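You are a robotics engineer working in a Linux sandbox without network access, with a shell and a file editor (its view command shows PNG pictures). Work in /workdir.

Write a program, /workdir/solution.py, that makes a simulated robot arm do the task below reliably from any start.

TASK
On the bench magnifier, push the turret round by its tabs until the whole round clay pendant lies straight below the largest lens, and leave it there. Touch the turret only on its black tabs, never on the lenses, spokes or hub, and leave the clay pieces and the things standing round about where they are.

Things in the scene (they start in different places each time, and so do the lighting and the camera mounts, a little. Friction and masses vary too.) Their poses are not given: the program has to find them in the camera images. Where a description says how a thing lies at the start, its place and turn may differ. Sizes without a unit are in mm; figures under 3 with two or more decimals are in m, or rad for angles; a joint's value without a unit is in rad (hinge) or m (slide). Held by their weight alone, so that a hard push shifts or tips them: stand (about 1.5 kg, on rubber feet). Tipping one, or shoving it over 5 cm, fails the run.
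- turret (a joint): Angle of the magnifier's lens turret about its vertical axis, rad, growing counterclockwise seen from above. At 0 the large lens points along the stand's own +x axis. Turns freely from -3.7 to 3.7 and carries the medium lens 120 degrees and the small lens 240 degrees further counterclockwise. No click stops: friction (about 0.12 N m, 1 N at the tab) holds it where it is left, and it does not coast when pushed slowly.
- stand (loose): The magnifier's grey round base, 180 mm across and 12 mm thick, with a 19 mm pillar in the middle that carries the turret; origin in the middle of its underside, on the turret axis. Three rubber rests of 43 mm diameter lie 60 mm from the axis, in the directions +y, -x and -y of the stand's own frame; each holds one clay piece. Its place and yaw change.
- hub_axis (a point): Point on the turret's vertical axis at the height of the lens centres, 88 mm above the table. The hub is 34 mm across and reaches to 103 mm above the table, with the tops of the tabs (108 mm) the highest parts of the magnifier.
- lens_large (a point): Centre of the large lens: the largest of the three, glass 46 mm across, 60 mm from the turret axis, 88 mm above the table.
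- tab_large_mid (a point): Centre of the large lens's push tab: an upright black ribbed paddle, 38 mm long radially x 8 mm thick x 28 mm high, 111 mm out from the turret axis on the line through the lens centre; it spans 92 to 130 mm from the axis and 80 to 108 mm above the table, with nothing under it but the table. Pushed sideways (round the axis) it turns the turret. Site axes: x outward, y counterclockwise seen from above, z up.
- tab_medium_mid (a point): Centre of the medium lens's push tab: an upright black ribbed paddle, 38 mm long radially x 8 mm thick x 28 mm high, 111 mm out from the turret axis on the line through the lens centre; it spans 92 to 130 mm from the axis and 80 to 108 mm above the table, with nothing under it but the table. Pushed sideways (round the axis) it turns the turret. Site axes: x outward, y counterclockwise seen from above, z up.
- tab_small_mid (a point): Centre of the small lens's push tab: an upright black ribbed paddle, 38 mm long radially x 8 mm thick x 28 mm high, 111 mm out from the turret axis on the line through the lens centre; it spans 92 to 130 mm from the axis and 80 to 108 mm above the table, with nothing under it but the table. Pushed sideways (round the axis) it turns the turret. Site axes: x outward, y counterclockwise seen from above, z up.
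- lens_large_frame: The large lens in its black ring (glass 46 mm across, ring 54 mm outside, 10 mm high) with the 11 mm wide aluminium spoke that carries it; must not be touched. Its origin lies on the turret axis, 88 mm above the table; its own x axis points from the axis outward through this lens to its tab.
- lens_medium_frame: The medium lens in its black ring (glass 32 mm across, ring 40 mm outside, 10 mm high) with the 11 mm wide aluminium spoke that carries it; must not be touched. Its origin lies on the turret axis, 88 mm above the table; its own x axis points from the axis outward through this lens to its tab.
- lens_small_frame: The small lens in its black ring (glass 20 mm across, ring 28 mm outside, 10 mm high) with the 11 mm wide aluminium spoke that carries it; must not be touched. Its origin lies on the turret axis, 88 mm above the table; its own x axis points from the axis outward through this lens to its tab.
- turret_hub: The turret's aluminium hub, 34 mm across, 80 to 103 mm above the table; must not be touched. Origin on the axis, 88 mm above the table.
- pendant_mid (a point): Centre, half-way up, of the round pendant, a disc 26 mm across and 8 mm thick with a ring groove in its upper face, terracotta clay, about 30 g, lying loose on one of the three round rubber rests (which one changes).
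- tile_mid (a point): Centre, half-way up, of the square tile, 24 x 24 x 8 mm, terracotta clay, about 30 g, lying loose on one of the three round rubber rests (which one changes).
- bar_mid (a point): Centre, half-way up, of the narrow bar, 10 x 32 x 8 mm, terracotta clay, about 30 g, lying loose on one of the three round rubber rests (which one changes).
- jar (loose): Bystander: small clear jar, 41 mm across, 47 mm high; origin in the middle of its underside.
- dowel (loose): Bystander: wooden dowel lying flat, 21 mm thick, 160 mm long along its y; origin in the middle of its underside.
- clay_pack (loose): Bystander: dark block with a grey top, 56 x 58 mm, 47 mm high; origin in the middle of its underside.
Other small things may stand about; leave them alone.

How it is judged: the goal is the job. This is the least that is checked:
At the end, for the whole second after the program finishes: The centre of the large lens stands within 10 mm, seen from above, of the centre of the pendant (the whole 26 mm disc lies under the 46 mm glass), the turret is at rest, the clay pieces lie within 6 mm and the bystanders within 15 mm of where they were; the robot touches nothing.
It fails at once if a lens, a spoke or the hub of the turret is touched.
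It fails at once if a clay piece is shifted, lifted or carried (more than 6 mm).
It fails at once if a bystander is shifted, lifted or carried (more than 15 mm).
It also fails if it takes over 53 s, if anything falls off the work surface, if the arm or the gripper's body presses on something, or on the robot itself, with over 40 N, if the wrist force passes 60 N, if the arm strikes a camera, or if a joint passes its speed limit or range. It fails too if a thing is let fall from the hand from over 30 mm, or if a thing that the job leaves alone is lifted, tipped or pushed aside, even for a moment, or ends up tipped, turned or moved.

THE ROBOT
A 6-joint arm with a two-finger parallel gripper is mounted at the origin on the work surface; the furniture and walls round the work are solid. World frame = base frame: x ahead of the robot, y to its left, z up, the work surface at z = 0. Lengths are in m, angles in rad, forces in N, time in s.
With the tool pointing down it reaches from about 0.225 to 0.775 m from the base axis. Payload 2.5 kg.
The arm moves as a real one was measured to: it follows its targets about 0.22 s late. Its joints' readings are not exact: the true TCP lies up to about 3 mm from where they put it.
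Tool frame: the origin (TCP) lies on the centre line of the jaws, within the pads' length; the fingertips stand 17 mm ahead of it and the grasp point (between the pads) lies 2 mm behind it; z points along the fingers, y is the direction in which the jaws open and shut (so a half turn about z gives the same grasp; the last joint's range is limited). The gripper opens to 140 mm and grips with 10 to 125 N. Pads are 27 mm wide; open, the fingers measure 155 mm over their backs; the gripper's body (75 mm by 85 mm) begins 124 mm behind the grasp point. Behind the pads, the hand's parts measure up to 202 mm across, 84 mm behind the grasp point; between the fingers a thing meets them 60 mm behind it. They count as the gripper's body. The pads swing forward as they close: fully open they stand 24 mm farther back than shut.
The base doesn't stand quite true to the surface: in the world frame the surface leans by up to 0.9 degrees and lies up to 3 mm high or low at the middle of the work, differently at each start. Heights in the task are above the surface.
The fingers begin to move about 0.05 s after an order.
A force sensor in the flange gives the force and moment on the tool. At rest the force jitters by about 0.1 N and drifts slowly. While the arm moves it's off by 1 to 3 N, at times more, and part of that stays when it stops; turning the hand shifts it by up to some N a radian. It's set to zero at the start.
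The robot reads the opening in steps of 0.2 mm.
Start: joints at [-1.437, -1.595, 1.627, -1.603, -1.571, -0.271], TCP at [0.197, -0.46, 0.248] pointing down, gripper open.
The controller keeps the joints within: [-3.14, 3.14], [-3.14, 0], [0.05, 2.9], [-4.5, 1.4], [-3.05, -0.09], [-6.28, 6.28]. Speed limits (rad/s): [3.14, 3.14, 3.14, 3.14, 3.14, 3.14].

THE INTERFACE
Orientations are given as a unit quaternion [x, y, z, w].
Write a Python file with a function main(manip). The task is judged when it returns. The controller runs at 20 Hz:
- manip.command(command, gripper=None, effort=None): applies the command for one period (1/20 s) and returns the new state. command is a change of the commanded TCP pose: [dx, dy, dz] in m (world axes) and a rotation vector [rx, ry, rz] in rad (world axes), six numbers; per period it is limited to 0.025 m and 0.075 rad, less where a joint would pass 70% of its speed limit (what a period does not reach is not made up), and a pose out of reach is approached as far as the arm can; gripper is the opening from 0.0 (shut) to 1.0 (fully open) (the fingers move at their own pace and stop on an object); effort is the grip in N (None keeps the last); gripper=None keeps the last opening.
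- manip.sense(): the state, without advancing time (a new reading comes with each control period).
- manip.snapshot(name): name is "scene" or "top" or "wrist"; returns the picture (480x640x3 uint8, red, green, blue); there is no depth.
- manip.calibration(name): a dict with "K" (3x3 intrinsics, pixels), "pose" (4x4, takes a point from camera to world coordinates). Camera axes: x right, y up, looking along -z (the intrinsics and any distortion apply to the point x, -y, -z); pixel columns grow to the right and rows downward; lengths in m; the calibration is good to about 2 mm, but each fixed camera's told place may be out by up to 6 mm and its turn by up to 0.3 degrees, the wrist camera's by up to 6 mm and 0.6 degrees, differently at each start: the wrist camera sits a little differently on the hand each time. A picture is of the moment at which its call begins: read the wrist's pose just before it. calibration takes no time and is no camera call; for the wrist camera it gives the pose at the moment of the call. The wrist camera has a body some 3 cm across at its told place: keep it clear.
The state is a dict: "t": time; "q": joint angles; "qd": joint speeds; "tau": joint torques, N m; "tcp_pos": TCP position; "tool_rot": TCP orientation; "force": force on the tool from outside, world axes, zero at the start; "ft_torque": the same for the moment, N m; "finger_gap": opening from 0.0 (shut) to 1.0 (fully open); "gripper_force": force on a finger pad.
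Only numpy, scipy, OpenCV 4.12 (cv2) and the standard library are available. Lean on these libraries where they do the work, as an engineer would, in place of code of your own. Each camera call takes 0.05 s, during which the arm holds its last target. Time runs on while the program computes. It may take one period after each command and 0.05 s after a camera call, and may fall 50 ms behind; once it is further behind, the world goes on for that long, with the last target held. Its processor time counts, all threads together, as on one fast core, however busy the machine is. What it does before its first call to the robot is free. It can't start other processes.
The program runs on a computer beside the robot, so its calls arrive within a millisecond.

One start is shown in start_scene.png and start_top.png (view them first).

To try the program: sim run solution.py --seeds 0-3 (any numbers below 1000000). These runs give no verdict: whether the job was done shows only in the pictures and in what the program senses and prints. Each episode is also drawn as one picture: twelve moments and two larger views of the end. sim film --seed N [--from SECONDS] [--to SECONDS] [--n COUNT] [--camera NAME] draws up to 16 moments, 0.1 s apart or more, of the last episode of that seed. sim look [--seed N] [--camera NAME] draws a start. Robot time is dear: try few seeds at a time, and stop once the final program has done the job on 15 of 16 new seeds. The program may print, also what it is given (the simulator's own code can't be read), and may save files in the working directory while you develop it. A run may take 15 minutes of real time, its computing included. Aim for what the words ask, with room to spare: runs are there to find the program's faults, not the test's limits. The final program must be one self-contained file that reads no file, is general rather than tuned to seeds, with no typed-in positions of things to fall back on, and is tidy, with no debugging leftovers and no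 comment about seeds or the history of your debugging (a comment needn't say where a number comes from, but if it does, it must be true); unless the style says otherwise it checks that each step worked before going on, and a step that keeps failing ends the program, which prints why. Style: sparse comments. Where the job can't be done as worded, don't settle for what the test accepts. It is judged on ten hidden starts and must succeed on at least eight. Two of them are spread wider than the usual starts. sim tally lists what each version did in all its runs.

View /workdir/start_scene.png

View /workdir/start_top.png

```bash
cd /workdir; ls -la; sim --help; sim run --help; sim look --help; nproc; python3 -c "import cv2,scipy;print(cv2.__version__)"
```

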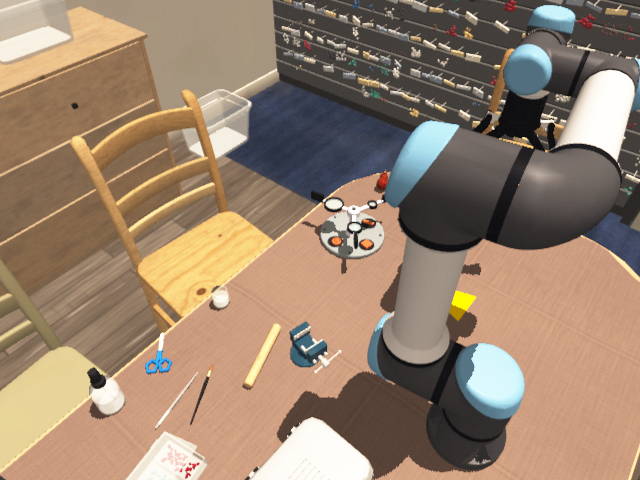

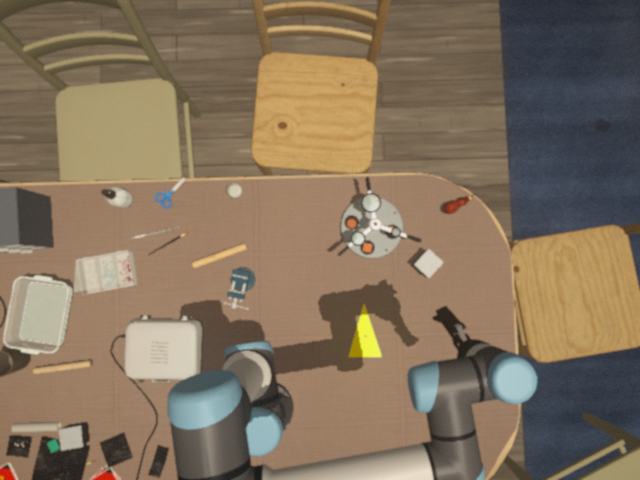

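```text
total 900
drwxr-xr-x  3 agent agent   4096 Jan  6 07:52 .
drwxr-xr-x 23 root  root    4096 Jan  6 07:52 ..
drwxr-xr-x  2 agent agent   4096 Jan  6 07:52 pics
-rw-r--r--  1 agent agent 467554 Jan  1  1970 start_scene.png
-rw-r--r--  1 agent agent 434954 Jan  1  1970 start_top.png
usage: sim [-h] {run,look,film,tally} ...

positional arguments:
  {run,look,film,tally}

options:
  -h, --help            show this help message and exit
usage: sim run [-h] [--seeds SEEDS] [--film] program

positional arguments:
  program

options:
  -h, --help     show this help message and exit
  --seeds SEEDS
  --film
usage: sim look [-h] [--seed SEED] [--camera CAMERA]

options:
  -h, --help       show this help message and exit
  --seed SEED
  --camera CAMERA
4
4.12.0
```

```bash
cd /workdir; for s in 1 2 3 4 5 6; do sim look --seed $s --camera top; done; sim look --seed 1 --camera wrist; ls pics
cat > probe0.py <<'E'
import numpy as np, cv2
np.set_printoptions(precision=4,suppress=True)
def main(m):
    print(m.sense())
    for n in ("scene","top","wrist"):
        print(n,m.calibration(n))
E
sim run probe0.py --seeds 0
```

```text
picture: /workdir/pics/look_1.png
picture: /workdir/pics/look_2.png
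picture: /workdir/pics/look_3.png
picture: /workdir/pics/look_4.png
picture: /workdir/pics/look_5.png
picture: /workdir/pics/look_6.png
picture: /workdir/pics/look_7.png
look_1.png
look_2.png
look_3.png
look_4.png
look_5.png
look_6.png
look_7.png
seed 0: ran (1.3 s)
  peaks (forces smoothed over 0.04 s; joint_speed as a share of its limit): {'wrist_N': 0.04, 'joint_speed': 0.0}
  printed:
    {'t': 0.0, 'q': array([-1.4373, -1.5945,  1.6272, -1.6035, -1.5708, -0.2713]), 'qd': array([ 0.0002, -0.0001, -0.001 , -0.0002, -0.0008, -0.0004]), 'tau': array([ -0.1413, -22.1895, -23.7263,  -2.6608,  -0.0036,   0.0032]), 'tcp_pos': array([ 0.1969, -0.4596,  0.2482]), 'tool_rot': array([ 0.8348, -0.5505, -0.    ,  0.    ]), 'force': array([0., 0., 0.]), 'ft_torque': array([-0.    , -0.0006,  0.0003]), 'gripper_force': 0.0, 'finger_gap': 0.9997499999999999}
    scene {'K': array([[486.4321,   0.    , 318.6678],
           [  0.    , 486.4321, 238.8958],
           [  0.    ,   0.    ,   1.    ]]), 'pose': array([[-0.8129,  0.4041, -0.4194, -0.0314],
           [-0.582 , -0.592 ,  0.5575,  0.4866],
           [-0.023 ,  0.6973,  0.7164,  0.9352],
           [ 0.    ,  0.    ,  0.    ,  1.    ]])}
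    top {'K': array([[487.9709,   0.    , 320.4003],
           [  0.    , 487.9709, 235.4255],
           [  0.    ,   0.    ,   1.    ]]), 'pose': array([[ 0.0027,  0.9952, -0.0978,  0.3733],
           [-1.    ,  0.002 , -0.0068, -0.1558],
           [-0.0065,  0.0978,  0.9952,  1.395 ],
           [ 0.    ,  0.    ,  0.    ,  1.    ]])}
    wrist {'K': array([[405.2031,   0.    , 322.9148],
           [  0.    , 405.2031, 239.2925],
           [  0.    ,   0.    ,   1.    ]]), 'pose': array([[-0.9187,  0.3861,  0.0829,  0.2206],
           [-0.3949, -0.8989, -0.19  , -0.5242],
           [ 0.0012, -0.2073,  0.9783,  0.4558],
           [ 0.    ,  0.    ,  0.    ,  1.    ]])}
1 run
```

```bash
cd /workdir; python3 -c "
import cv2,numpy as np
a=[cv2.imread(f'pics/look_{i}.png') for i in range(1,7)]
print(a[0].shape)
cv2.imwrite('m.png',np.vstack([np.hstack(a[0:2]),np.hstack(a[2:4]),np.hstack(a[4:6])]))"
```

View /workdir/m.png

View /workdir/pics/look_7.png

```text
(480, 640, 3)
```

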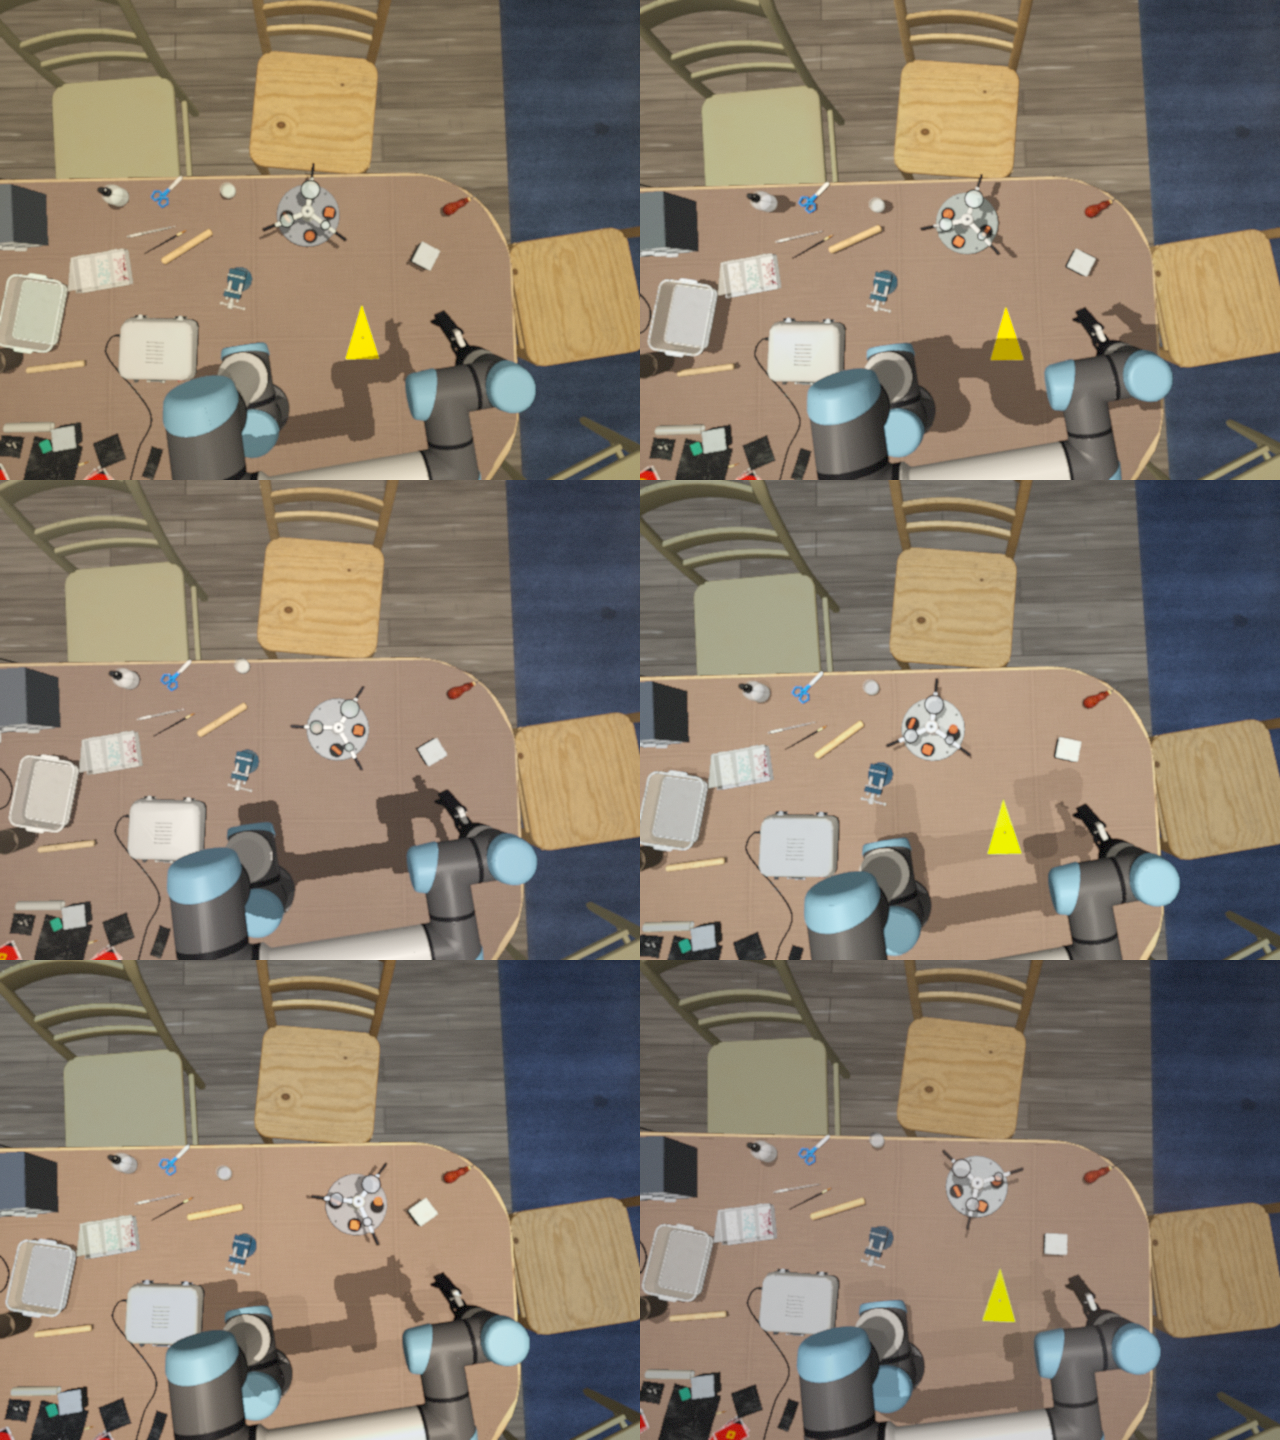

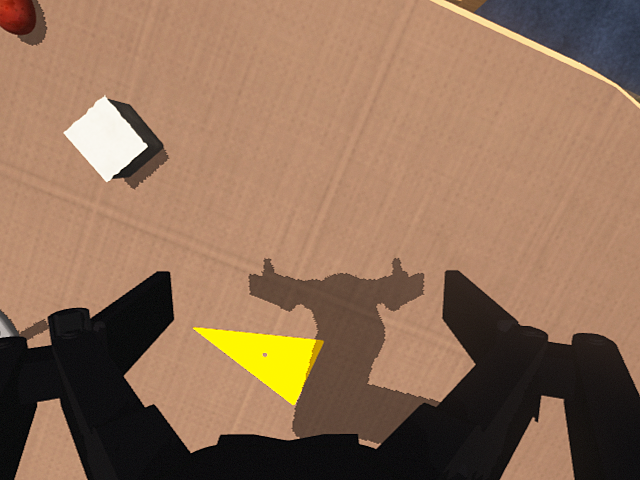

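```bash
cd /workdir; mkdir -p data; cat > probe1.py <<'E'
import numpy as np, cv2, pickle, time
from scipy.spatial.transform import Rotation as Rot
def project(cal,P):
    T=cal['pose'];c=(P-T[:3,3])@T[:3,:3]*[1,-1,-1]
    u=c@cal['K'].T
    return u[...,:2]/u[...,2:]
def find(img,cal):
    s=0.003
    xs=np.arange(0.1,0.85,s);ys=np.arange(-0.7,0.7,s)
    X,Y=np.meshgrid(xs,ys)
    uv=project(cal,np.dstack([X,Y,X*0+0.012])).astype('f4')
    r=cv2.remap(img,uv,None,cv2.INTER_LINEAR).astype('f4')
    mx=r.max(2);mn=r.min(2)
    grey=(((mx-mn)/(mx+1)<0.14)&(mx>70)).astype('f4')
    g=np.arange(-42,43)*s;R=np.hypot(*np.meshgrid(g,g))
    a=((R>0.074)&(R<0.087)).astype('f4');b=((R>0.096)&(R<0.112)).astype('f4')
    sc=cv2.filter2D(grey,-1,a/a.sum()-b/b.sum())
    i=np.unravel_index(sc.argmax(),sc.shape)
    return np.array([X[i],Y[i]]),sc.max()
def yawof(s):
    M=Rot.from_quat(s['tool_rot']).as_matrix();return np.arctan2(M[1,0],M[0,0])
def main(m):
    D={}
    for n in('top','scene'):
        c=m.calibration(n);D[n]=(m.snapshot(n),c)
    c,sc=find(*D['top']);print(c,sc)
    s=m.sense();cur=np.r_[s['tcp_pos'],yawof(s)]
    def go(t,grip=None):
        nonlocal cur
        d=t-cur;n=int(max(np.linalg.norm(d[:3])/0.012,abs(d[3])/0.045,8))+1
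        p=cur.copy()
        for k in range(1,n+1):
            u=k/n;q=cur+d*(3*u*u-2*u**3);e=q-p;p=q
            m.command([*e[:3],0,0,e[3]],gripper=grip)
        cur=t
        for k in range(12): s=m.command([0]*6)
        print(round(s['t'],2),np.round(s['tcp_pos']-t[:3],4),round(yawof(s)-t[3],4),np.round(s['q'],2),np.round(s['force'],2))
    D['w']=[]
    for yaw in (-1.57,0,1.57):
        go(np.r_[c-0.005*np.array([np.cos(yaw),np.sin(yaw)]),0.2,yaw])
        cal=m.calibration('wrist');s=m.sense();D['w'].append((m.snapshot('wrist'),cal,s))
    go(np.r_[c-0.12*np.array([np.cos(yaw),np.sin(yaw)]),0.16,yaw],0.0)
    cal=m.calibration('wrist');s=m.sense();D['w'].append((m.snapshot('wrist'),cal,s))
    D['c']=c
    pickle.dump(D,open('data/d_%d_%d.pkl'%(c[0]*1000,c[1]*1000),'wb'))
E
sim run probe1.py --seeds 0-5; ls data
```

```text
seed 0: ran (10.05 s)
  peaks (forces smoothed over 0.04 s; joint_speed as a share of its limit): {'wrist_N': 1.35, 'joint_speed': 0.42}
  printed:
    [ 0.535 -0.136] 0.9577886
    2.7 [-0.0001 -0.0001  0.    ] 0.0001 [-0.49 -1.46  1.61 -1.72 -1.57  1.08] [ 3.37 -1.43 -0.53]
    5.1 [0. 0. 0.] -0.0006 [-0.5  -1.47  1.62 -1.72 -1.57 -0.5 ] [-9.8  -3.77 -0.5 ]
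    7.5 [-0.  0.  0.] -0.0006 [-0.5  -1.45  1.6  -1.72 -1.57 -2.07] [ -7.05 -16.91  -0.29]
    8.7 [0.     0.0003 0.0001] -0.0 [-0.67 -1.34  1.57 -1.8  -1.57 -2.24] [ -7.1  -16.64  -0.1 ]
seed 1: ran (10.05 s)
  peaks (forces smoothed over 0.04 s; joint_speed as a share of its limit): {'wrist_N': 1.37, 'joint_speed': 0.42}
  printed:
    [ 0.532 -0.13 ] 0.9532723
    2.7 [-0.0001 -0.0001  0.    ] 0.0001 [-0.48 -1.47  1.62 -1.72 -1.57  1.09] [-2.72 -0.6  -0.14]
    5.1 [0. 0. 0.] -0.0006 [-0.49 -1.48  1.63 -1.72 -1.57 -0.49] [ 2.74  7.24 -0.03]
    7.5 [-0. -0. -0.] -0.0005 [-0.5  -1.47  1.62 -1.72 -1.57 -2.06] [-5.81 11.59  0.27]
    8.7 [0.     0.0003 0.0001] -0.0 [-0.67 -1.36  1.59 -1.81 -1.57 -2.24] [-5.51 11.81  0.2 ]
seed 2: ran (9.9 s)
  peaks (forces smoothed over 0.04 s; joint_speed as a share of its limit): {'wrist_N': 1.36, 'joint_speed': 0.42}
  printed:
    [ 0.529 -0.175] 0.93791395
    2.55 [-0.0001 -0.0001  0.    ] 0.0001 [-0.55 -1.45  1.6  -1.72 -1.57  1.02] [-0.84 -1.11 -0.24]
    4.95 [ 0.  0. -0.] -0.0005 [-0.57 -1.46  1.61 -1.72 -1.57 -0.57] [0.27 2.69 0.19]
    7.35 [-0. -0.  0.] -0.0006 [-0.57 -1.44  1.59 -1.72 -1.57 -2.14] [-4.21  2.99  0.21]
    8.55 [0.     0.0003 0.0001] -0.0 [-0.73 -1.31  1.54 -1.79 -1.57 -2.3 ] [-3.13  2.64 -0.2 ]
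seed 3: ran (9.6 s)
  peaks (forces smoothed over 0.04 s; joint_speed as a share of its limit): {'wrist_N': 1.35, 'joint_speed': 0.42}
  printed:
    [ 0.448 -0.208] 0.96498775
    2.25 [-0.0001 -0.0001  0.    ] 0.0002 [-0.7  -1.6   1.76 -1.73 -1.57  0.87] [-0.04 -1.14 -1.07]
    4.65 [0. 0. 0.] -0.0005 [-0.72 -1.61  1.77 -1.73 -1.57 -0.72] [-2.45  0.23 -0.14]
    7.05 [-0.  0. -0.] -0.0005 [-0.72 -1.59  1.75 -1.73 -1.57 -2.29] [-3.52 -1.9  -0.17]
    8.25 [0.     0.0003 0.0001] -0.0001 [-0.88 -1.43  1.68 -1.82 -1.57 -2.45] [-3.07 -2.11 -0.82]
seed 4: ran (10.05 s)
  peaks (forces smoothed over 0.04 s; joint_speed as a share of its limit): {'wrist_N': 1.36, 'joint_speed': 0.42}
  printed:
    [ 0.478 -0.088] 0.9611194
    2.7 [-0.0001 -0.0001  0.    ] 0.0001 [-0.45 -1.62  1.78 -1.73 -1.57  1.12] [-0.73  1.8   0.05]
    5.1 [0. 0. 0.] -0.0005 [-0.47 -1.63  1.78 -1.73 -1.57 -0.47] [ 5.43 -1.21 -0.09]
    7.5 [-0.  0. -0.] -0.0005 [-0.47 -1.62  1.77 -1.73 -1.57 -2.04] [ 8.95  4.2  -0.03]
    8.7 [0.     0.0003 0.0001] -0.0 [-0.67 -1.51  1.77 -1.83 -1.57 -2.24] [ 9.05  3.82 -0.26]
seed 5: ran (9.5 s)
  peaks (forces smoothed over 0.04 s; joint_speed as a share of its limit): {'wrist_N': 1.36, 'joint_speed': 0.42}
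  printed:
    [ 0.472 -0.265] 0.9411344
    2.15 [-0.0001 -0.0001  0.    ] 0.0002 [-0.76 -1.49  1.64 -1.72 -1.57  0.81] [ 1.23 -0.24 -0.28]
    4.55 [ 0.  0. -0.] -0.0006 [-0.77 -1.49  1.65 -1.72 -1.57 -0.77] [-1.81 -3.4   0.32]
    6.95 [-0.  0. -0.] -0.0005 [-0.77 -1.48  1.63 -1.72 -1.57 -2.34] [ 1.48 -7.31  0.06]
    8.15 [0.     0.0003 0.0001] -0.0 [-0.91 -1.31  1.53 -1.79 -1.57 -2.48] [ 1.14 -6.91  0.3 ]
seed 0 drawn, picture: /workdir/pics/film_7_0.png
seed 1 drawn, picture: /workdir/pics/film_7_1.png
seed 2 drawn, picture: /workdir/pics/film_7_2.png
seed 3 drawn, picture: /workdir/pics/film_7_3.png
seed 4 drawn, picture: /workdir/pics/film_7_4.png
seed 5 drawn, picture: /workdir/pics/film_7_5.png
6 run
d_448_-207.pkl
d_472_-264.pkl
d_478_-87.pkl
d_529_-174.pkl
d_532_-129.pkl
d_535_-135.pkl
```

```bash
cd /workdir; python3 -c "
import cv2,numpy as np,pickle,glob
rows=[]
for f in sorted(glob.glob('data/d_*.pkl')):
    D=pickle.load(open(f,'rb'))
    rows.append(np.hstack([w[0][...,::-1] for w in D['w']]))
r=rows[0]
cv2.imwrite('m.png',np.vstack([np.hstack([r[:,:1280]]),r[:,1280:]]))
cv2.imwrite('m2.png',np.vstack([np.hstack([r[:400,i*640+100:i*640+540] for i in range(4)]) for r in rows[1:]]))
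"
```

View /workdir/m.png

View /workdir/m2.png

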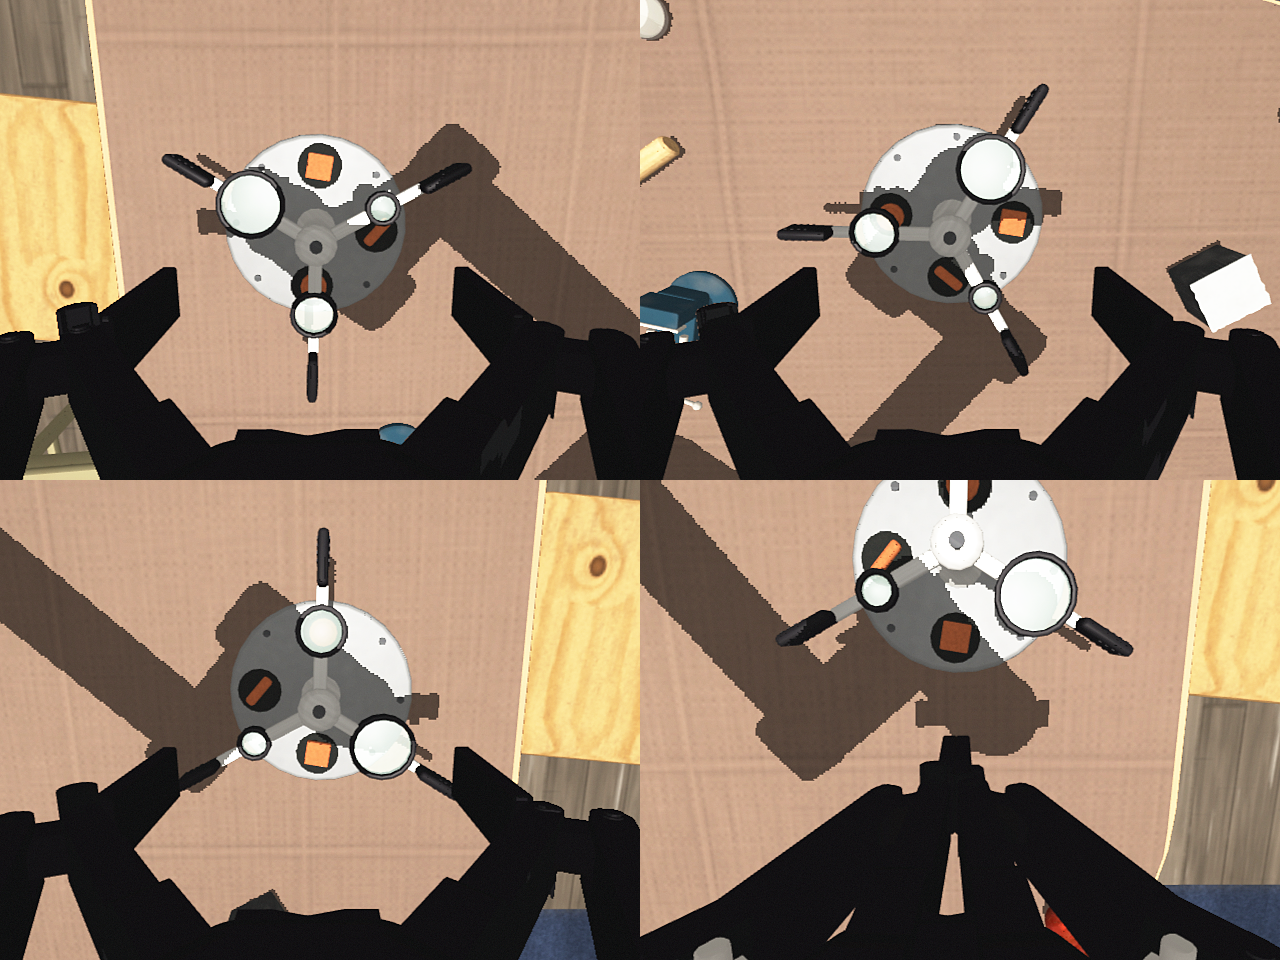

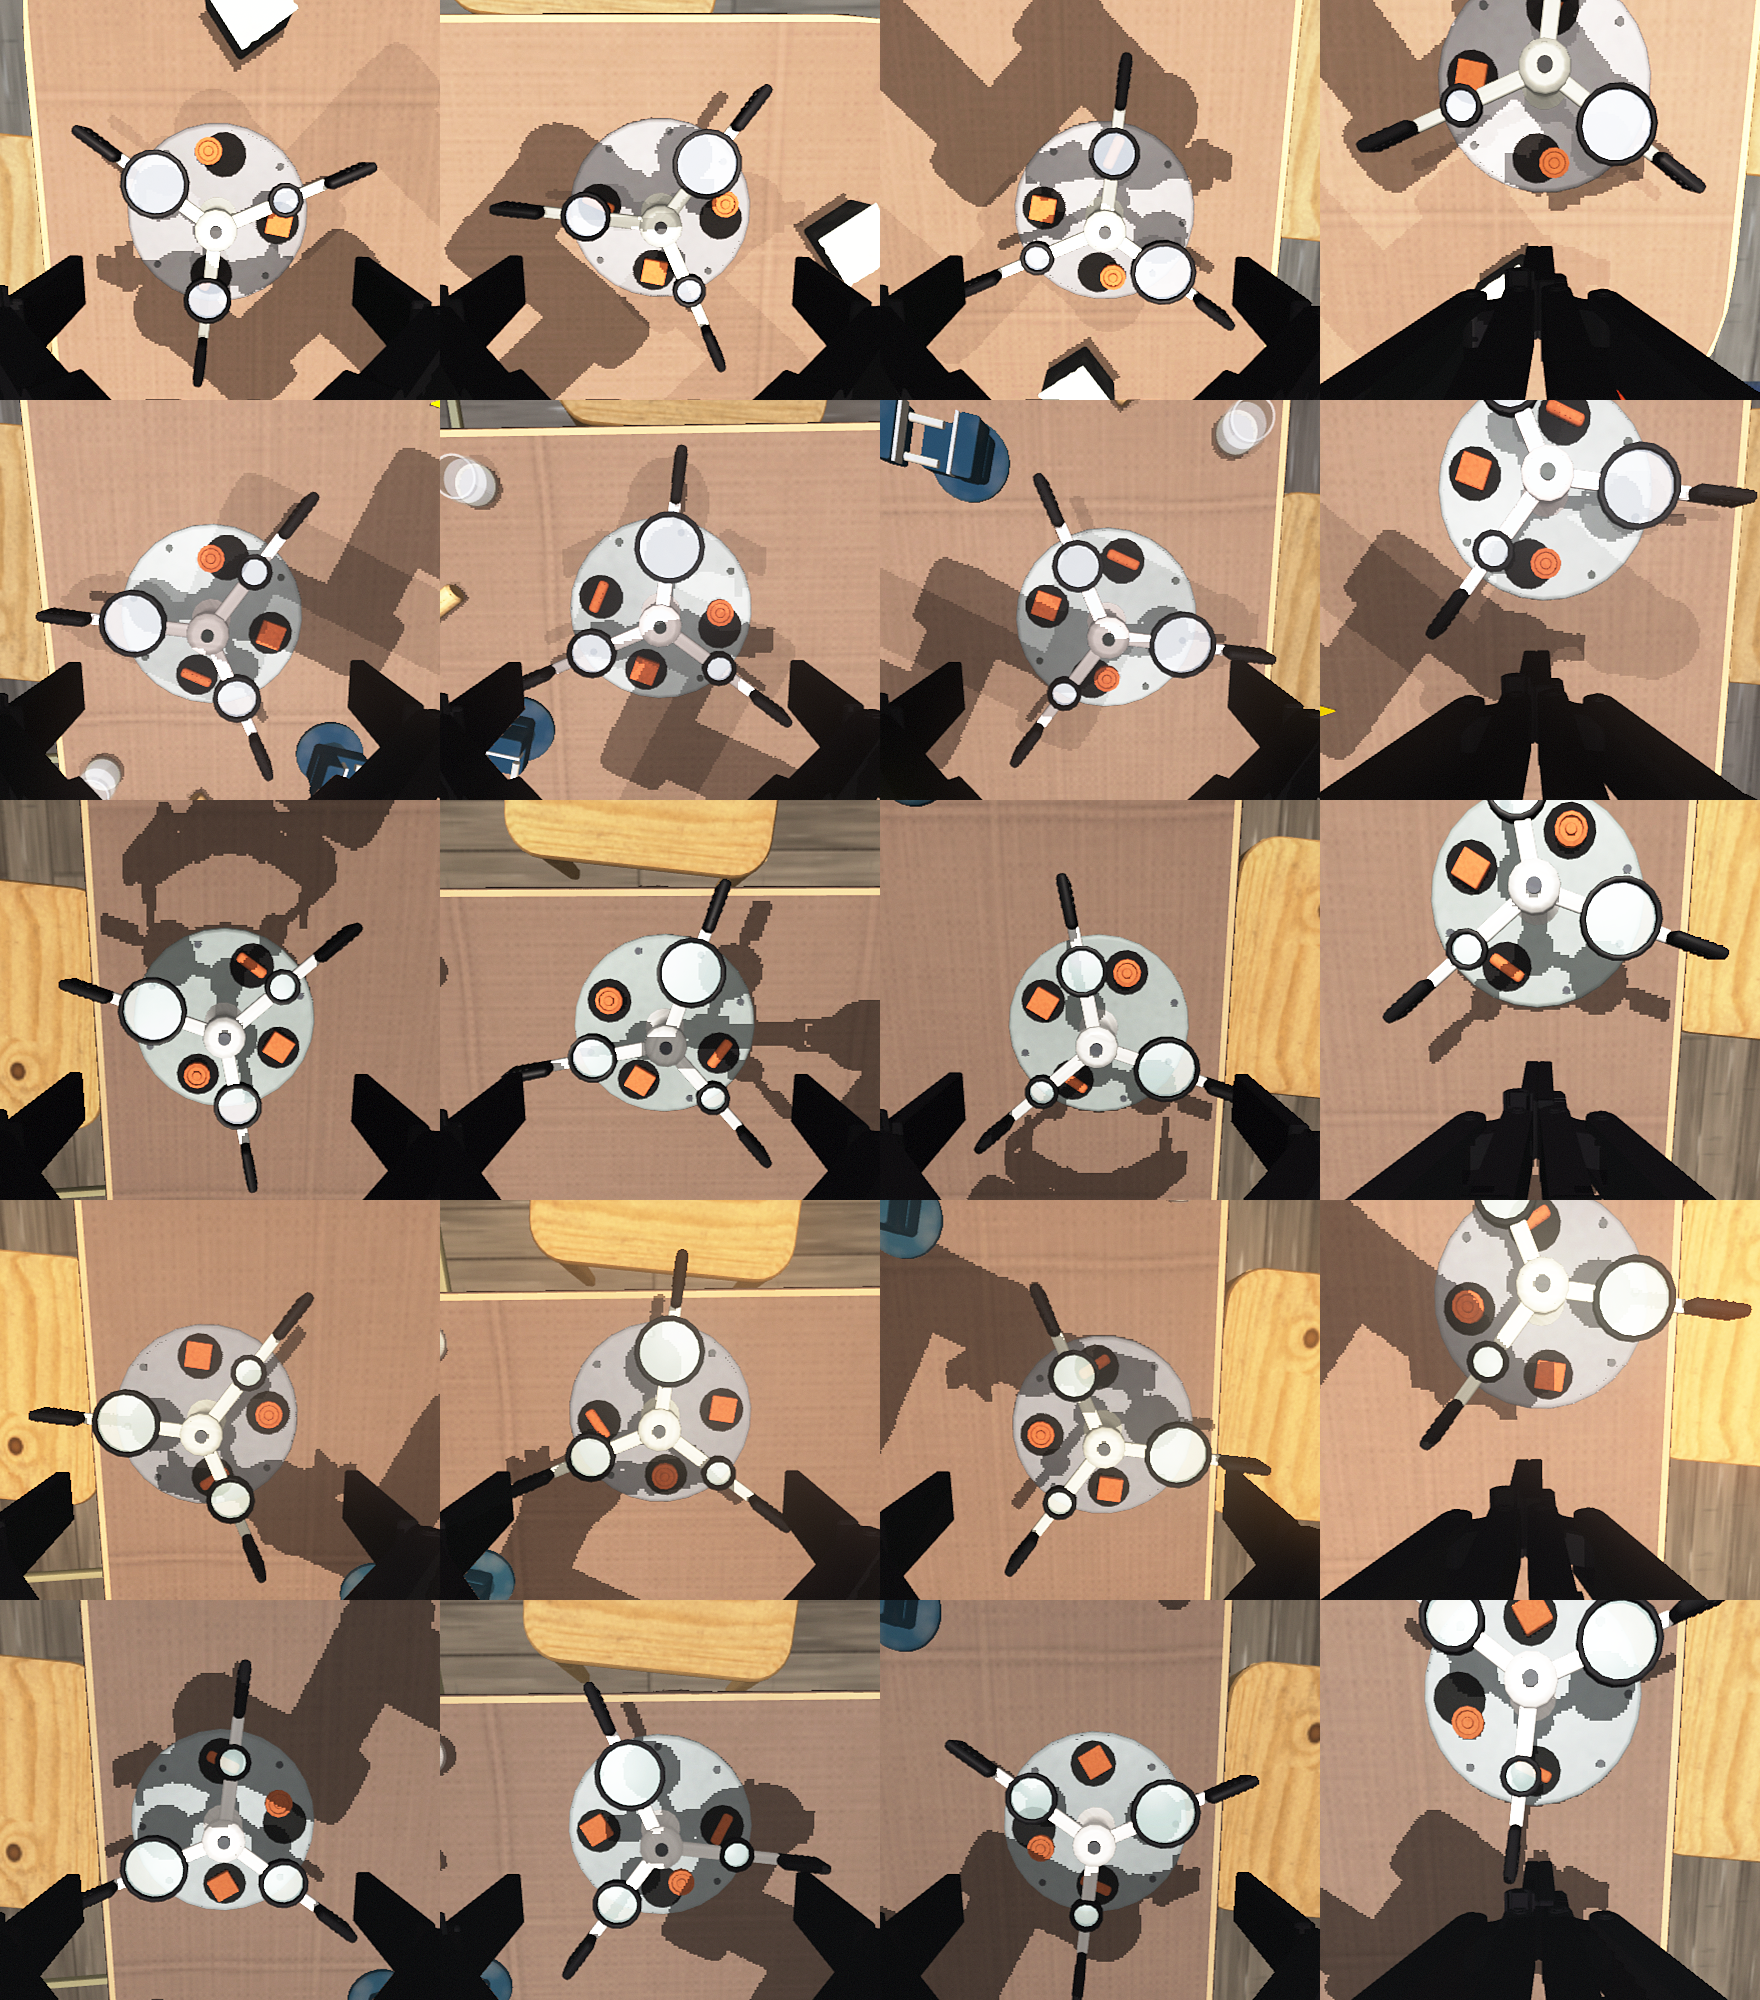

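```bash
cd /workdir; cat > solution.py <<'E'
"""Push the bench magnifier's turret round until the large lens stands over the round pendant.

Places on the table are complex numbers x + iy, in metres.
"""
from collections import namedtuple
from itertools import permutations

import cv2
import numpy as np
from scipy.optimize import least_squares
from scipy.spatial.transform import Rotation

# Magnifier
BASE_TOP = 0.012
LENS_Z = 0.088
RIM_Z = 0.092
CLAY_Z = 0.022
ORBIT = 0.060
GLASS_RADII = np.array([0.023, 0.016, 0.010])
RING_WIDTH = 0.004
ARMS = np.exp(2j * np.pi / 3 * np.arange(3))
RESTS = ORBIT * np.array([1j, -1, -1j])
REST_RADIUS = 0.0215
TAB_HALF_THICKNESS = 0.004
SAFE_TURRET_ANGLE = 3.5

# Hand
FINGER_HALF_THICKNESS = 0.0075
PUSH_RADIUS = 0.119
PUSH_Z = 0.107
HOVER_Z = 0.155
VIEW_Z = 0.19
VIEW_OFFSET = 0.045
REACH = (0.25, 0.75)
SAFE_WRIST_ANGLE = 5.8
FORCE_LIMIT = 8.0
PERIOD = 0.05

AIM = 0.002
ACCEPT = 0.005
TIME_LIMIT = 51.0
MAP_STEP = 0.0005

View = namedtuple("View", "image cal axis rise angle")


class Failure(Exception):
    pass


def wrap(angle):
    return (angle + np.pi) % (2 * np.pi) - np.pi


def grid(half, step):
    ticks = np.arange(-round(half / step), round(half / step) + 1) * step
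    return ticks[None, :] + 1j * ticks[:, None]


def sample(image, cal, places, z):
    """The picture's values at a 2-D array of places at height z."""
    points = np.dstack([places.real, places.imag, np.full(places.shape, z)])
    pose = np.asarray(cal["pose"])
    rays = ((points - pose[:3, 3]) @ pose[:3, :3] * [1, -1, -1]) @ np.asarray(cal["K"]).T
    pixels = (rays[..., :2] / rays[..., 2:]).astype(np.float32)
    return cv2.remap(image.astype(np.float32), pixels, None, cv2.INTER_LINEAR)


def camera_place(cal):
    x, y, z = np.asarray(cal["pose"])[:3, 3]
    return complex(x, y), z


def band_mean(values, step, inner, outer):
    radius = np.abs(grid(outer, step))
    kernel = ((radius >= inner) & (radius <= outer)).astype(np.float32)
    return cv2.filter2D(values.astype(np.float32), -1, kernel / kernel.sum())


def saturation(rgb):
    return np.ptp(rgb, axis=-1) / (rgb.max(axis=-1) + 10)


def clayness(rgb):
    red, blue = rgb[..., 0], rgb[..., 2]
    return np.clip(((red - blue) / (red + 25) - 0.28) / 0.12, 0, 1)


def stand_candidates(image, cal):
    """Places where the top camera sees a grey disc with clay on it, best first."""
    step = 0.003
    places = grid(0.8, step)
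    rgb = sample(image, cal, places, BASE_TOP)
    colour = np.minimum(saturation(rgb), 0.3)
    score = band_mean(colour, step, 0.096, 0.110) - band_mean(colour, step, 0.074, 0.087)
    score *= np.clip(band_mean(clayness(rgb), step, 0.04, 0.075) / 0.02, 0.3, 1)
    score[(np.abs(places) < REACH[0]) | (np.abs(places) > REACH[1])] = 0
    found = []
    while len(found) < 3 and score.max() > 0.04:
        found.append(places.flat[score.argmax()])
        score[np.abs(places - found[-1]) < 0.1] = 0
    return found


def search_turret(grey, cal, near):
    """Axis and angle that best put three bright glasses inside three black rings."""
    step, span = 0.0015, 24
    places = near + grid(0.135, step)
    flat = np.log(sample(grey, cal, places, RIM_Z) + 30)
    contrast = [band_mean(flat, step, r - 0.005, r - 0.001) - band_mean(flat, step, r, r + RING_WIDTH)
                for r in GLASS_RADII]
    mid = len(places) // 2

    def window(values, offset):
        row, col = mid + round(offset.imag / step), mid + round(offset.real / step)
        return values[row - span:row + span + 1, col - span:col + span + 1]

    angles = np.radians(np.arange(0, 360, 2))
    scores = np.array([sum(window(c, ORBIT * arm * np.exp(1j * a)) for c, arm in zip(contrast, ARMS))
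                       for a in angles])
    k, row, col = np.unravel_index(scores.argmax(), scores.shape)
    return window(places, 0j)[row, col], angles[k]


def fit_turret(image, cal, near):
    """Fit the turret to the rims of its three glasses; None if it is not in the picture."""
    grey = cv2.cvtColor(image, cv2.COLOR_RGB2GRAY)
    axis, angle = search_turret(grey, cal, near)
    arms, radii = np.repeat(ARMS, 48), np.repeat(GLASS_RADII, 48)
    rays = np.tile(np.exp(2j * np.pi * np.arange(48) / 48), 3)
    along = np.linspace(-0.004, 0.004, 41)

    def centres(p):
        return complex(p[0], p[1]) + p[3] * ORBIT * arms * np.exp(1j * p[2])

    def misfit(p, rim):
        return (np.abs(rim - centres(p)) - p[3] * radii - p[4]) * 1000

    p = np.array([axis.real, axis.imag, angle, 1.0, 0.0])
    for _ in range(2):
        lines = centres(p)[:, None] + rays[:, None] * (p[3] * radii[:, None] + along)
        profile = cv2.GaussianBlur(sample(grey, cal, lines, RIM_Z), (9, 1), 2)
        rim = lines[np.arange(len(lines)), np.gradient(profile, axis=1).argmin(axis=1)]
        p = least_squares(misfit, p, args=(rim,), loss="cauchy", f_scale=0.4, x_scale="jac").x
    on_rim = (np.abs(misfit(p, rim)) < 0.8).reshape(3, -1).mean(axis=1)
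    if on_rim.min() < 0.6 or abs(p[3] - 1) > 0.07:
        return None
    nadir, height = camera_place(cal)
    axis = nadir + (complex(p[0], p[1]) - nadir) / p[3]
    return View(image, cal, axis, (height - RIM_Z) * (1 - 1 / p[3]), p[2])


def hidden_by_turret(view, cells):
    """Which cells (places from the axis, at the clay's height) the turret hides in this view."""
    nadir, height = camera_place(view.cal)
    margin = 0.0015
    hidden = np.zeros(cells.shape, bool)
    for z in (0.080, 0.083, 0.093, 0.101, 0.108):
        share = (z - CLAY_Z) / (height - view.rise - CLAY_Z)
        crossing = (cells + share * (nadir - view.axis - cells)) * np.exp(-1j * view.angle)
        hidden |= np.abs(crossing) < 0.017 + margin
        for arm, radius in zip(ARMS, GLASS_RADII):
            p = crossing / arm
            spoke_or_tab = (np.abs(p.imag) < 0.0055 + margin) & (p.real < 0.130 + margin)
            if 0.083 <= z <= 0.093:
                hidden |= spoke_or_tab & (p.real > 0)
                hidden |= np.abs(p - ORBIT) < radius + RING_WIDTH + margin
            else:
                hidden |= spoke_or_tab & (p.real > 0.092 - margin)
    return hidden


def map_base(views):
    """Fuse the views into maps of the base: +1 clay, -1 bare, 0 unseen; and likewise for the rests."""
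    cells = grid(0.105, MAP_STEP)
    on_base = (np.abs(cells) > 0.030) & (np.abs(cells) < 0.085)
    clay = np.full(cells.shape, np.inf)
    rest, count = np.zeros(cells.shape), np.zeros(cells.shape)
    for view in views:
        seen = on_base.copy()
        seen[on_base] = ~hidden_by_turret(view, cells[on_base])
        rgb = sample(view.image, view.cal, view.axis + cells, CLAY_Z + view.rise)
        is_clay = clayness(rgb)
        # The least over the views drops the pieces' side faces, which each view sees elsewhere.
        clay[seen] = np.minimum(clay, 2 * is_clay - 1)[seen]
        darkness = np.clip((90 - rgb.max(axis=-1)) / 40, 0, 1)
        rest += seen * (2 * np.maximum(darkness, is_clay) - 1)
        count += seen
    clay[count == 0] = 0
    return cells, clay.astype(np.float32), rest / np.maximum(count, 1)


def find_stand_yaw(cells, rest):
    cover = band_mean(rest + 0.5 * (rest != 0), MAP_STEP, 0, REST_RADIUS)
    yaws = np.radians(np.arange(360))
    spots = np.exp(1j * yaws)[:, None] * RESTS / MAP_STEP + (1 + 1j) * (len(cells) // 2)
    return yaws[cover[np.rint(spots.imag).astype(int), np.rint(spots.real).astype(int)].sum(axis=1).argmax()]


def piece_outlines():
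    """Masks of the pendant, the tile and the bar, each in all its turns."""
    cells = grid(0.018, MAP_STEP)

    def boxes(length, width, period):
        turned = [cells * np.exp(1j * a) for a in np.radians(np.arange(0, period, 6))]
        return [(np.abs(p.real) <= length / 2) & (np.abs(p.imag) <= width / 2) for p in turned]

    return [[np.abs(cells) <= 0.013], boxes(0.024, 0.024, 90), boxes(0.032, 0.010, 180)]


def find_pendant(cells, clay, stand_yaw):
    """The pendant's place from the axis, or None while the views leave it in doubt."""
    outlines = piece_outlines()
    area = np.zeros((3, 3))
    discs = []
    half = round(0.042 / MAP_STEP)
    for i, rest in enumerate(RESTS * np.exp(1j * stand_yaw)):
        centre = (len(cells) // 2 + rest.real / MAP_STEP, len(cells) // 2 + rest.imag / MAP_STEP)
        centre = tuple(float(round(c)) for c in centre)
        patch = cv2.getRectSubPix(clay, (2 * half + 1, 2 * half + 1), centre)
        for j, masks in enumerate(outlines):
            fits = np.max([cv2.matchTemplate(patch, m.astype(np.float32), cv2.TM_CCORR) for m in masks], axis=0)
            area[i, j] = fits.max() * (MAP_STEP * 1000) ** 2
            if j == 0:
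                offsets = grid(len(fits) // 2 * MAP_STEP, MAP_STEP)
                discs.append(cells[int(centre[1]), int(centre[0])] + offsets[fits >= fits.max() - 20].mean())
    totals = np.zeros(3)
    for order in permutations(range(3)):
        totals[order[0]] = max(totals[order[0]], area[order, range(3)].sum())
    runner_up, best = np.argsort(totals)[-2:]
    lead = totals[best] - totals[runner_up]
    matched = area[best, 0] / (np.pi * 13 ** 2)
    print("DBG area", area.round().tolist(), "lead", round(lead), "matched", round(matched, 2), "r", round(abs(discs[best]), 4), "ang", round(np.angle(discs[best] / np.exp(1j * stand_yaw)), 3))
    return discs[best] if lead > 25 and matched > 0.7 else None
E
cat > off.py <<'E'
import pickle,glob,time,sys,numpy as np,cv2
import solution as S
ims=[]
for f in sorted(glob.glob('data/d_*.pkl')):
    D=pickle.load(open(f,'rb'));t=time.process_time()
    c=S.stand_candidates(*D['top']);print(f,np.round(c,3),round(time.process_time()-t,2))
    V=[]
    for im,cal,s in D['w'][:3]:
        t=time.process_time();v=S.fit_turret(im,cal,c[0]);V.append(v)
        print('  ',np.round(v.axis,4),round(v.rise,4),round(np.degrees(v.angle),2),round(time.process_time()-t,2))
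    t=time.process_time()
    cells,clay,rest=S.map_base(V);y=S.find_stand_yaw(cells,rest);p=S.find_pendant(cells,clay,y)
    print('   yaw',np.degrees(y),'turret',S.wrap(V[0].angle-y),p,round(time.process_time()-t,2))
    a=cv2.cvtColor((clay*127+128).astype('u1'),cv2.COLOR_GRAY2BGR);b=cv2.cvtColor((rest*127+128).astype('u1'),cv2.COLOR_GRAY2BGR)
    px=lambda q:(round(q.real/S.MAP_STEP)+210,round(q.imag/S.MAP_STEP)+210)
    if p is not None: cv2.circle(a,px(p),26,(0,0,255),1)
    for r in S.RESTS*np.exp(1j*y): cv2.circle(b,px(r),43,(0,0,255),1)
    ims.append(np.hstack([a,b]))
cv2.imwrite('m.png',np.vstack([np.hstack(ims[i:i+2]) for i in (0,2,4)]))
E
python3 off.py
```

View /workdir/m.png

```text
data/d_448_-207.pkl [0.447-0.207j] 0.18
   (0.4497-0.2012j) 0.0001 328.47 0.04
   (0.4486-0.2015j) -0.0001 328.45 0.04
   (0.4489-0.2026j) -0.0002 328.35 0.04
DBG area [[162.0, 132.0, 90.0], [-42.0, -23.0, 266.0], [495.0, 560.0, 263.0]] lead 96 matched 0.31 r 0.0589 ang 1.577
   yaw 356.0 turret -0.4805507482218756 None 0.25
data/d_472_-264.pkl [ 0.471-0.264j  0.423+0.456j -0.138+0.375j] 0.18
   (0.4736-0.2693j) -0.0037 323.11 0.04
   (0.4795-0.267j) -0.004 323.21 0.03
   (0.4773-0.2611j) -0.0043 323.1 0.04
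DBG area [[0.0, 0.0, 9.0], [500.0, 570.0, 267.0], [499.0, 421.0, 185.0]] lead 149 matched 0.94 r 0.0625 ang -1.338
   yaw 354.0 turret -0.5390753074198571 (0.008-0.062000000000000006j) 0.26
data/d_478_-87.pkl [0.477-0.087j 0.738+0.09j  0.168+0.315j] 0.17
   (0.486-0.09j) -0.0013 353.07 0.03
   (0.4866-0.0896j) -0.0008 353.07 0.04
   (0.4861-0.0889j) -0.0007 353.08 0.04
DBG area [[-30.0, -10.0, 279.0], [493.0, 565.0, 265.0], [494.0, 417.0, 185.0]] lead 150 matched 0.93 r 0.0575 ang -1.339
   yaw 346.0 turret 0.12340254826135055 (-0.0007500000000000007-0.0575j) 0.27
data/d_529_-174.pkl [ 0.528-0.177j -0.138+0.378j] 0.19
   (0.5241-0.1743j) -0.0011 340.78 0.04
   (0.5215-0.1809j) -0.0009 340.87 0.04
   (0.5279-0.1836j) -0.0012 340.7 0.03
DBG area [[519.0, 441.0, 195.0], [487.0, 562.0, 263.0], [-55.0, -37.0, 241.0]] lead 153 matched 0.98 r 0.0607 ang 1.577
   yaw 333.0 turret 0.13581438277693447 (0.02725+0.05425j) 0.33
data/d_532_-129.pkl [0.534-0.129j 0.378+0.453j 0.174+0.36j ] 0.16
   (0.5449-0.1319j) 0.0006 352.6 0.03
   (0.5376-0.1311j) 0.0012 352.64 0.03
   (0.5366-0.1384j) 0.0009 352.71 0.03
DBG area [[90.0, 97.0, 230.0], [528.0, 455.0, 203.0], [495.0, 563.0, 265.0]] lead 141 matched 0.99 r 0.0609 ang 3.111
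   yaw 6.000000000000001 turret -0.23391830210291964 (-0.060750000000000005-0.0045000000000000005j) 0.23
data/d_535_-135.pkl [0.534-0.135j] 0.14
   (0.5307-0.1337j) 0.0052 23.38 0.03
   (0.5275-0.1386j) 0.0056 23.35 0.03
   (0.5321-0.1418j) 0.0049 23.37 0.03
DBG area [[480.0, 558.0, 258.0], [455.0, 391.0, 174.0], [92.0, 93.0, 266.0]] lead 142 matched 0.86 r 0.0562 ang -2.824
   yaw 2.0 turret 0.3730875747814961 (-0.0527-0.0194j) 0.26
```

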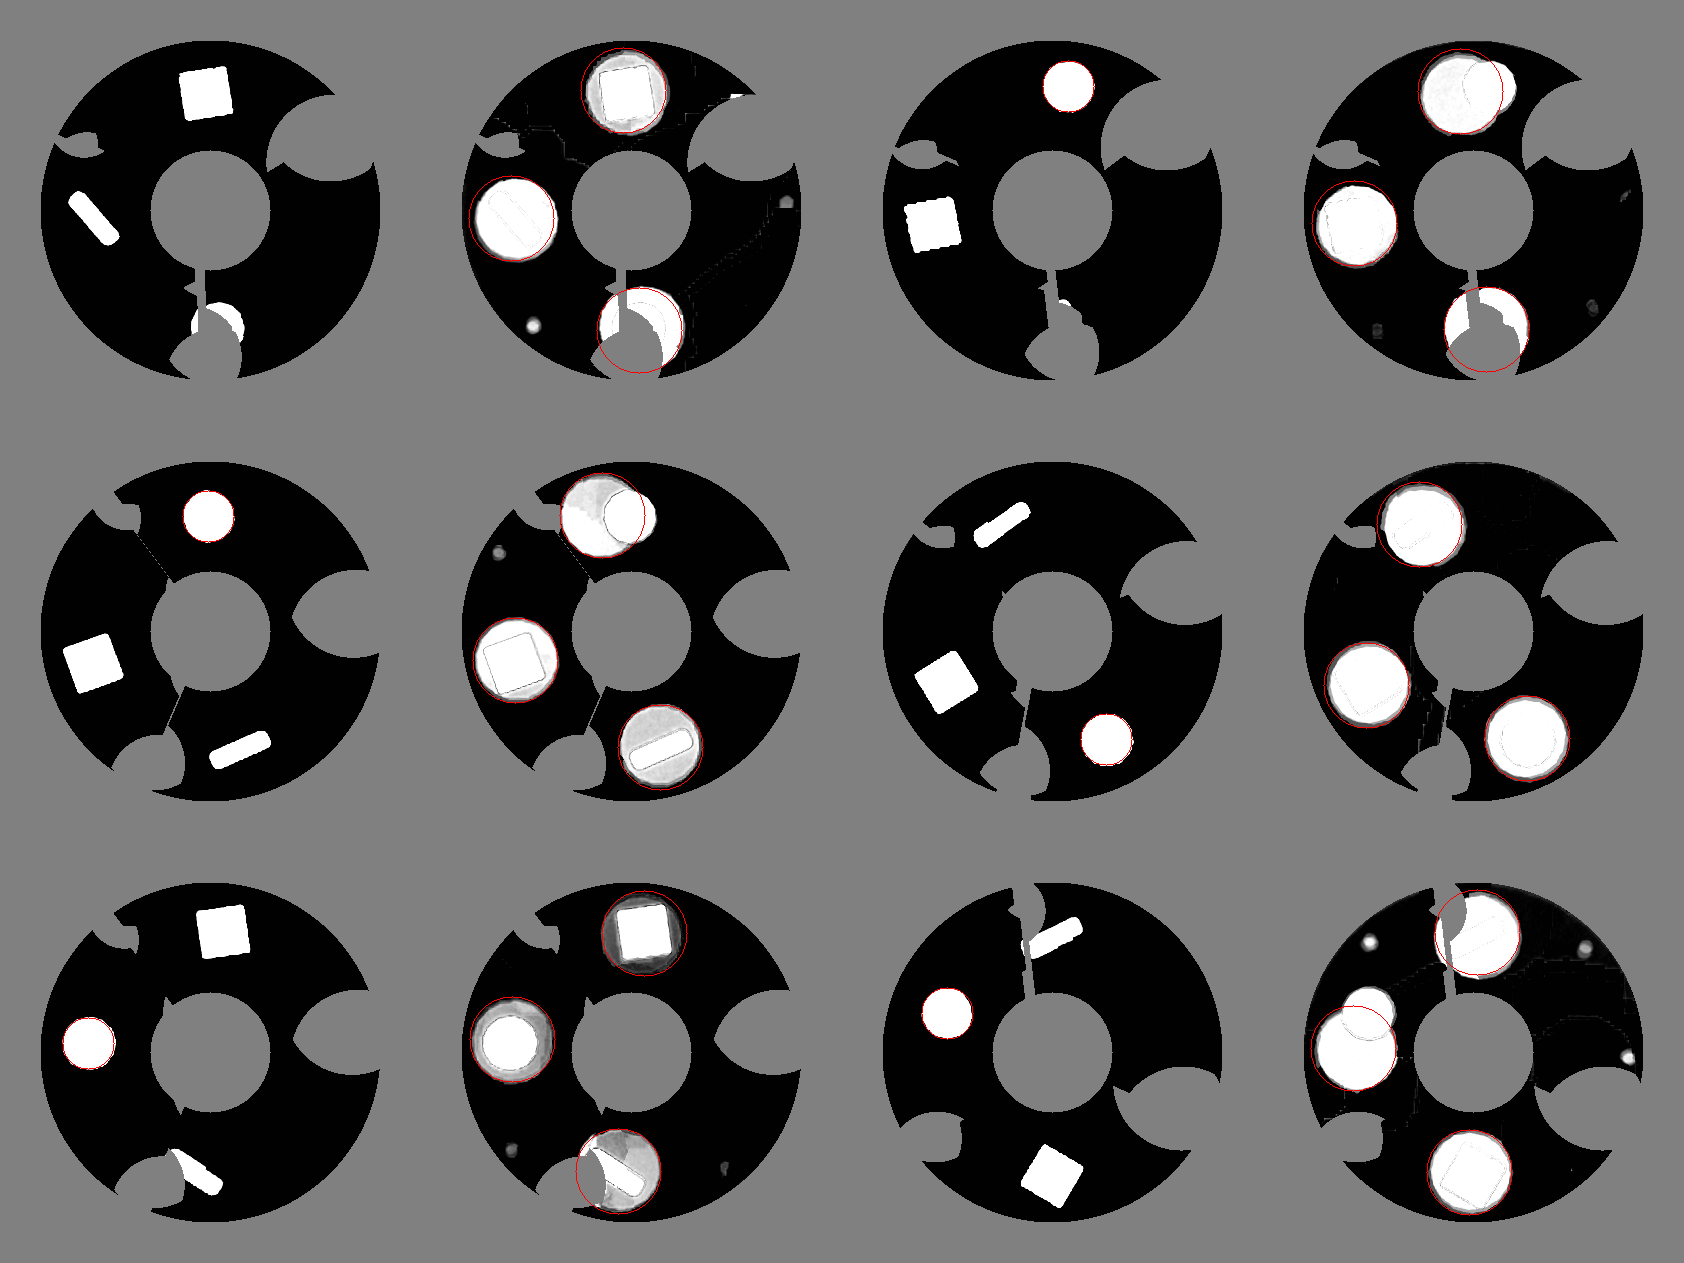

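```bash
cd /workdir; cat > cov.py <<'E'
import numpy as np, solution as S
g=S.grid(0.013,0.001);g=g[abs(g)<=0.013]
for d,h in((0.114,0.40),(0.14,0.40),(0.13,0.37),(0.15,0.38)):
  for yaws in ([0,120,240],[0,90,180,270],[0,60,120,180,240,300]):
    out=[]
    for base in (0,120,240):
      w=[]
      for ph in range(0,120,10):
        for a in range(-16,17,4):
            cells=g+0.06*np.exp(1j*np.radians(base+a));hid=np.ones(len(g),bool)
            for y in yaws:
                T=np.eye(4);n=d*np.exp(1j*np.radians(y+ph));T[:3,3]=n.real,n.imag,h
                hid&=S.hidden_by_turret(S.View(None,{'pose':T},0,0,0),cells)
            w.append(1-hid.mean())
      out.append((round(min(w),2),round(np.mean(w),2)))
    print(d,h,len(yaws),np.array(out).tolist())
E
python3 cov.py
```

```text
0.114 0.4 3 [[0.1, 0.6], [0.46, 0.9], [1.0, 1.0]]
0.114 0.4 4 [[0.23, 0.65], [0.85, 0.96], [1.0, 1.0]]
0.114 0.4 6 [[0.51, 0.73], [0.92, 0.98], [1.0, 1.0]]
0.14 0.4 3 [[0.13, 0.78], [0.87, 0.98], [1.0, 1.0]]
0.14 0.4 4 [[0.6, 0.86], [1.0, 1.0], [1.0, 1.0]]
0.14 0.4 6 [[0.79, 0.91], [1.0, 1.0], [1.0, 1.0]]
0.13 0.37 3 [[0.11, 0.79], [0.88, 0.98], [1.0, 1.0]]
0.13 0.37 4 [[0.64, 0.88], [1.0, 1.0], [1.0, 1.0]]
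0.13 0.37 6 [[0.83, 0.93], [1.0, 1.0], [1.0, 1.0]]
0.15 0.38 3 [[0.36, 0.87], [1.0, 1.0], [1.0, 1.0]]
0.15 0.38 4 [[0.86, 0.96], [1.0, 1.0], [1.0, 1.0]]
0.15 0.38 6 [[0.95, 0.98], [1.0, 1.0], [1.0, 1.0]]
```

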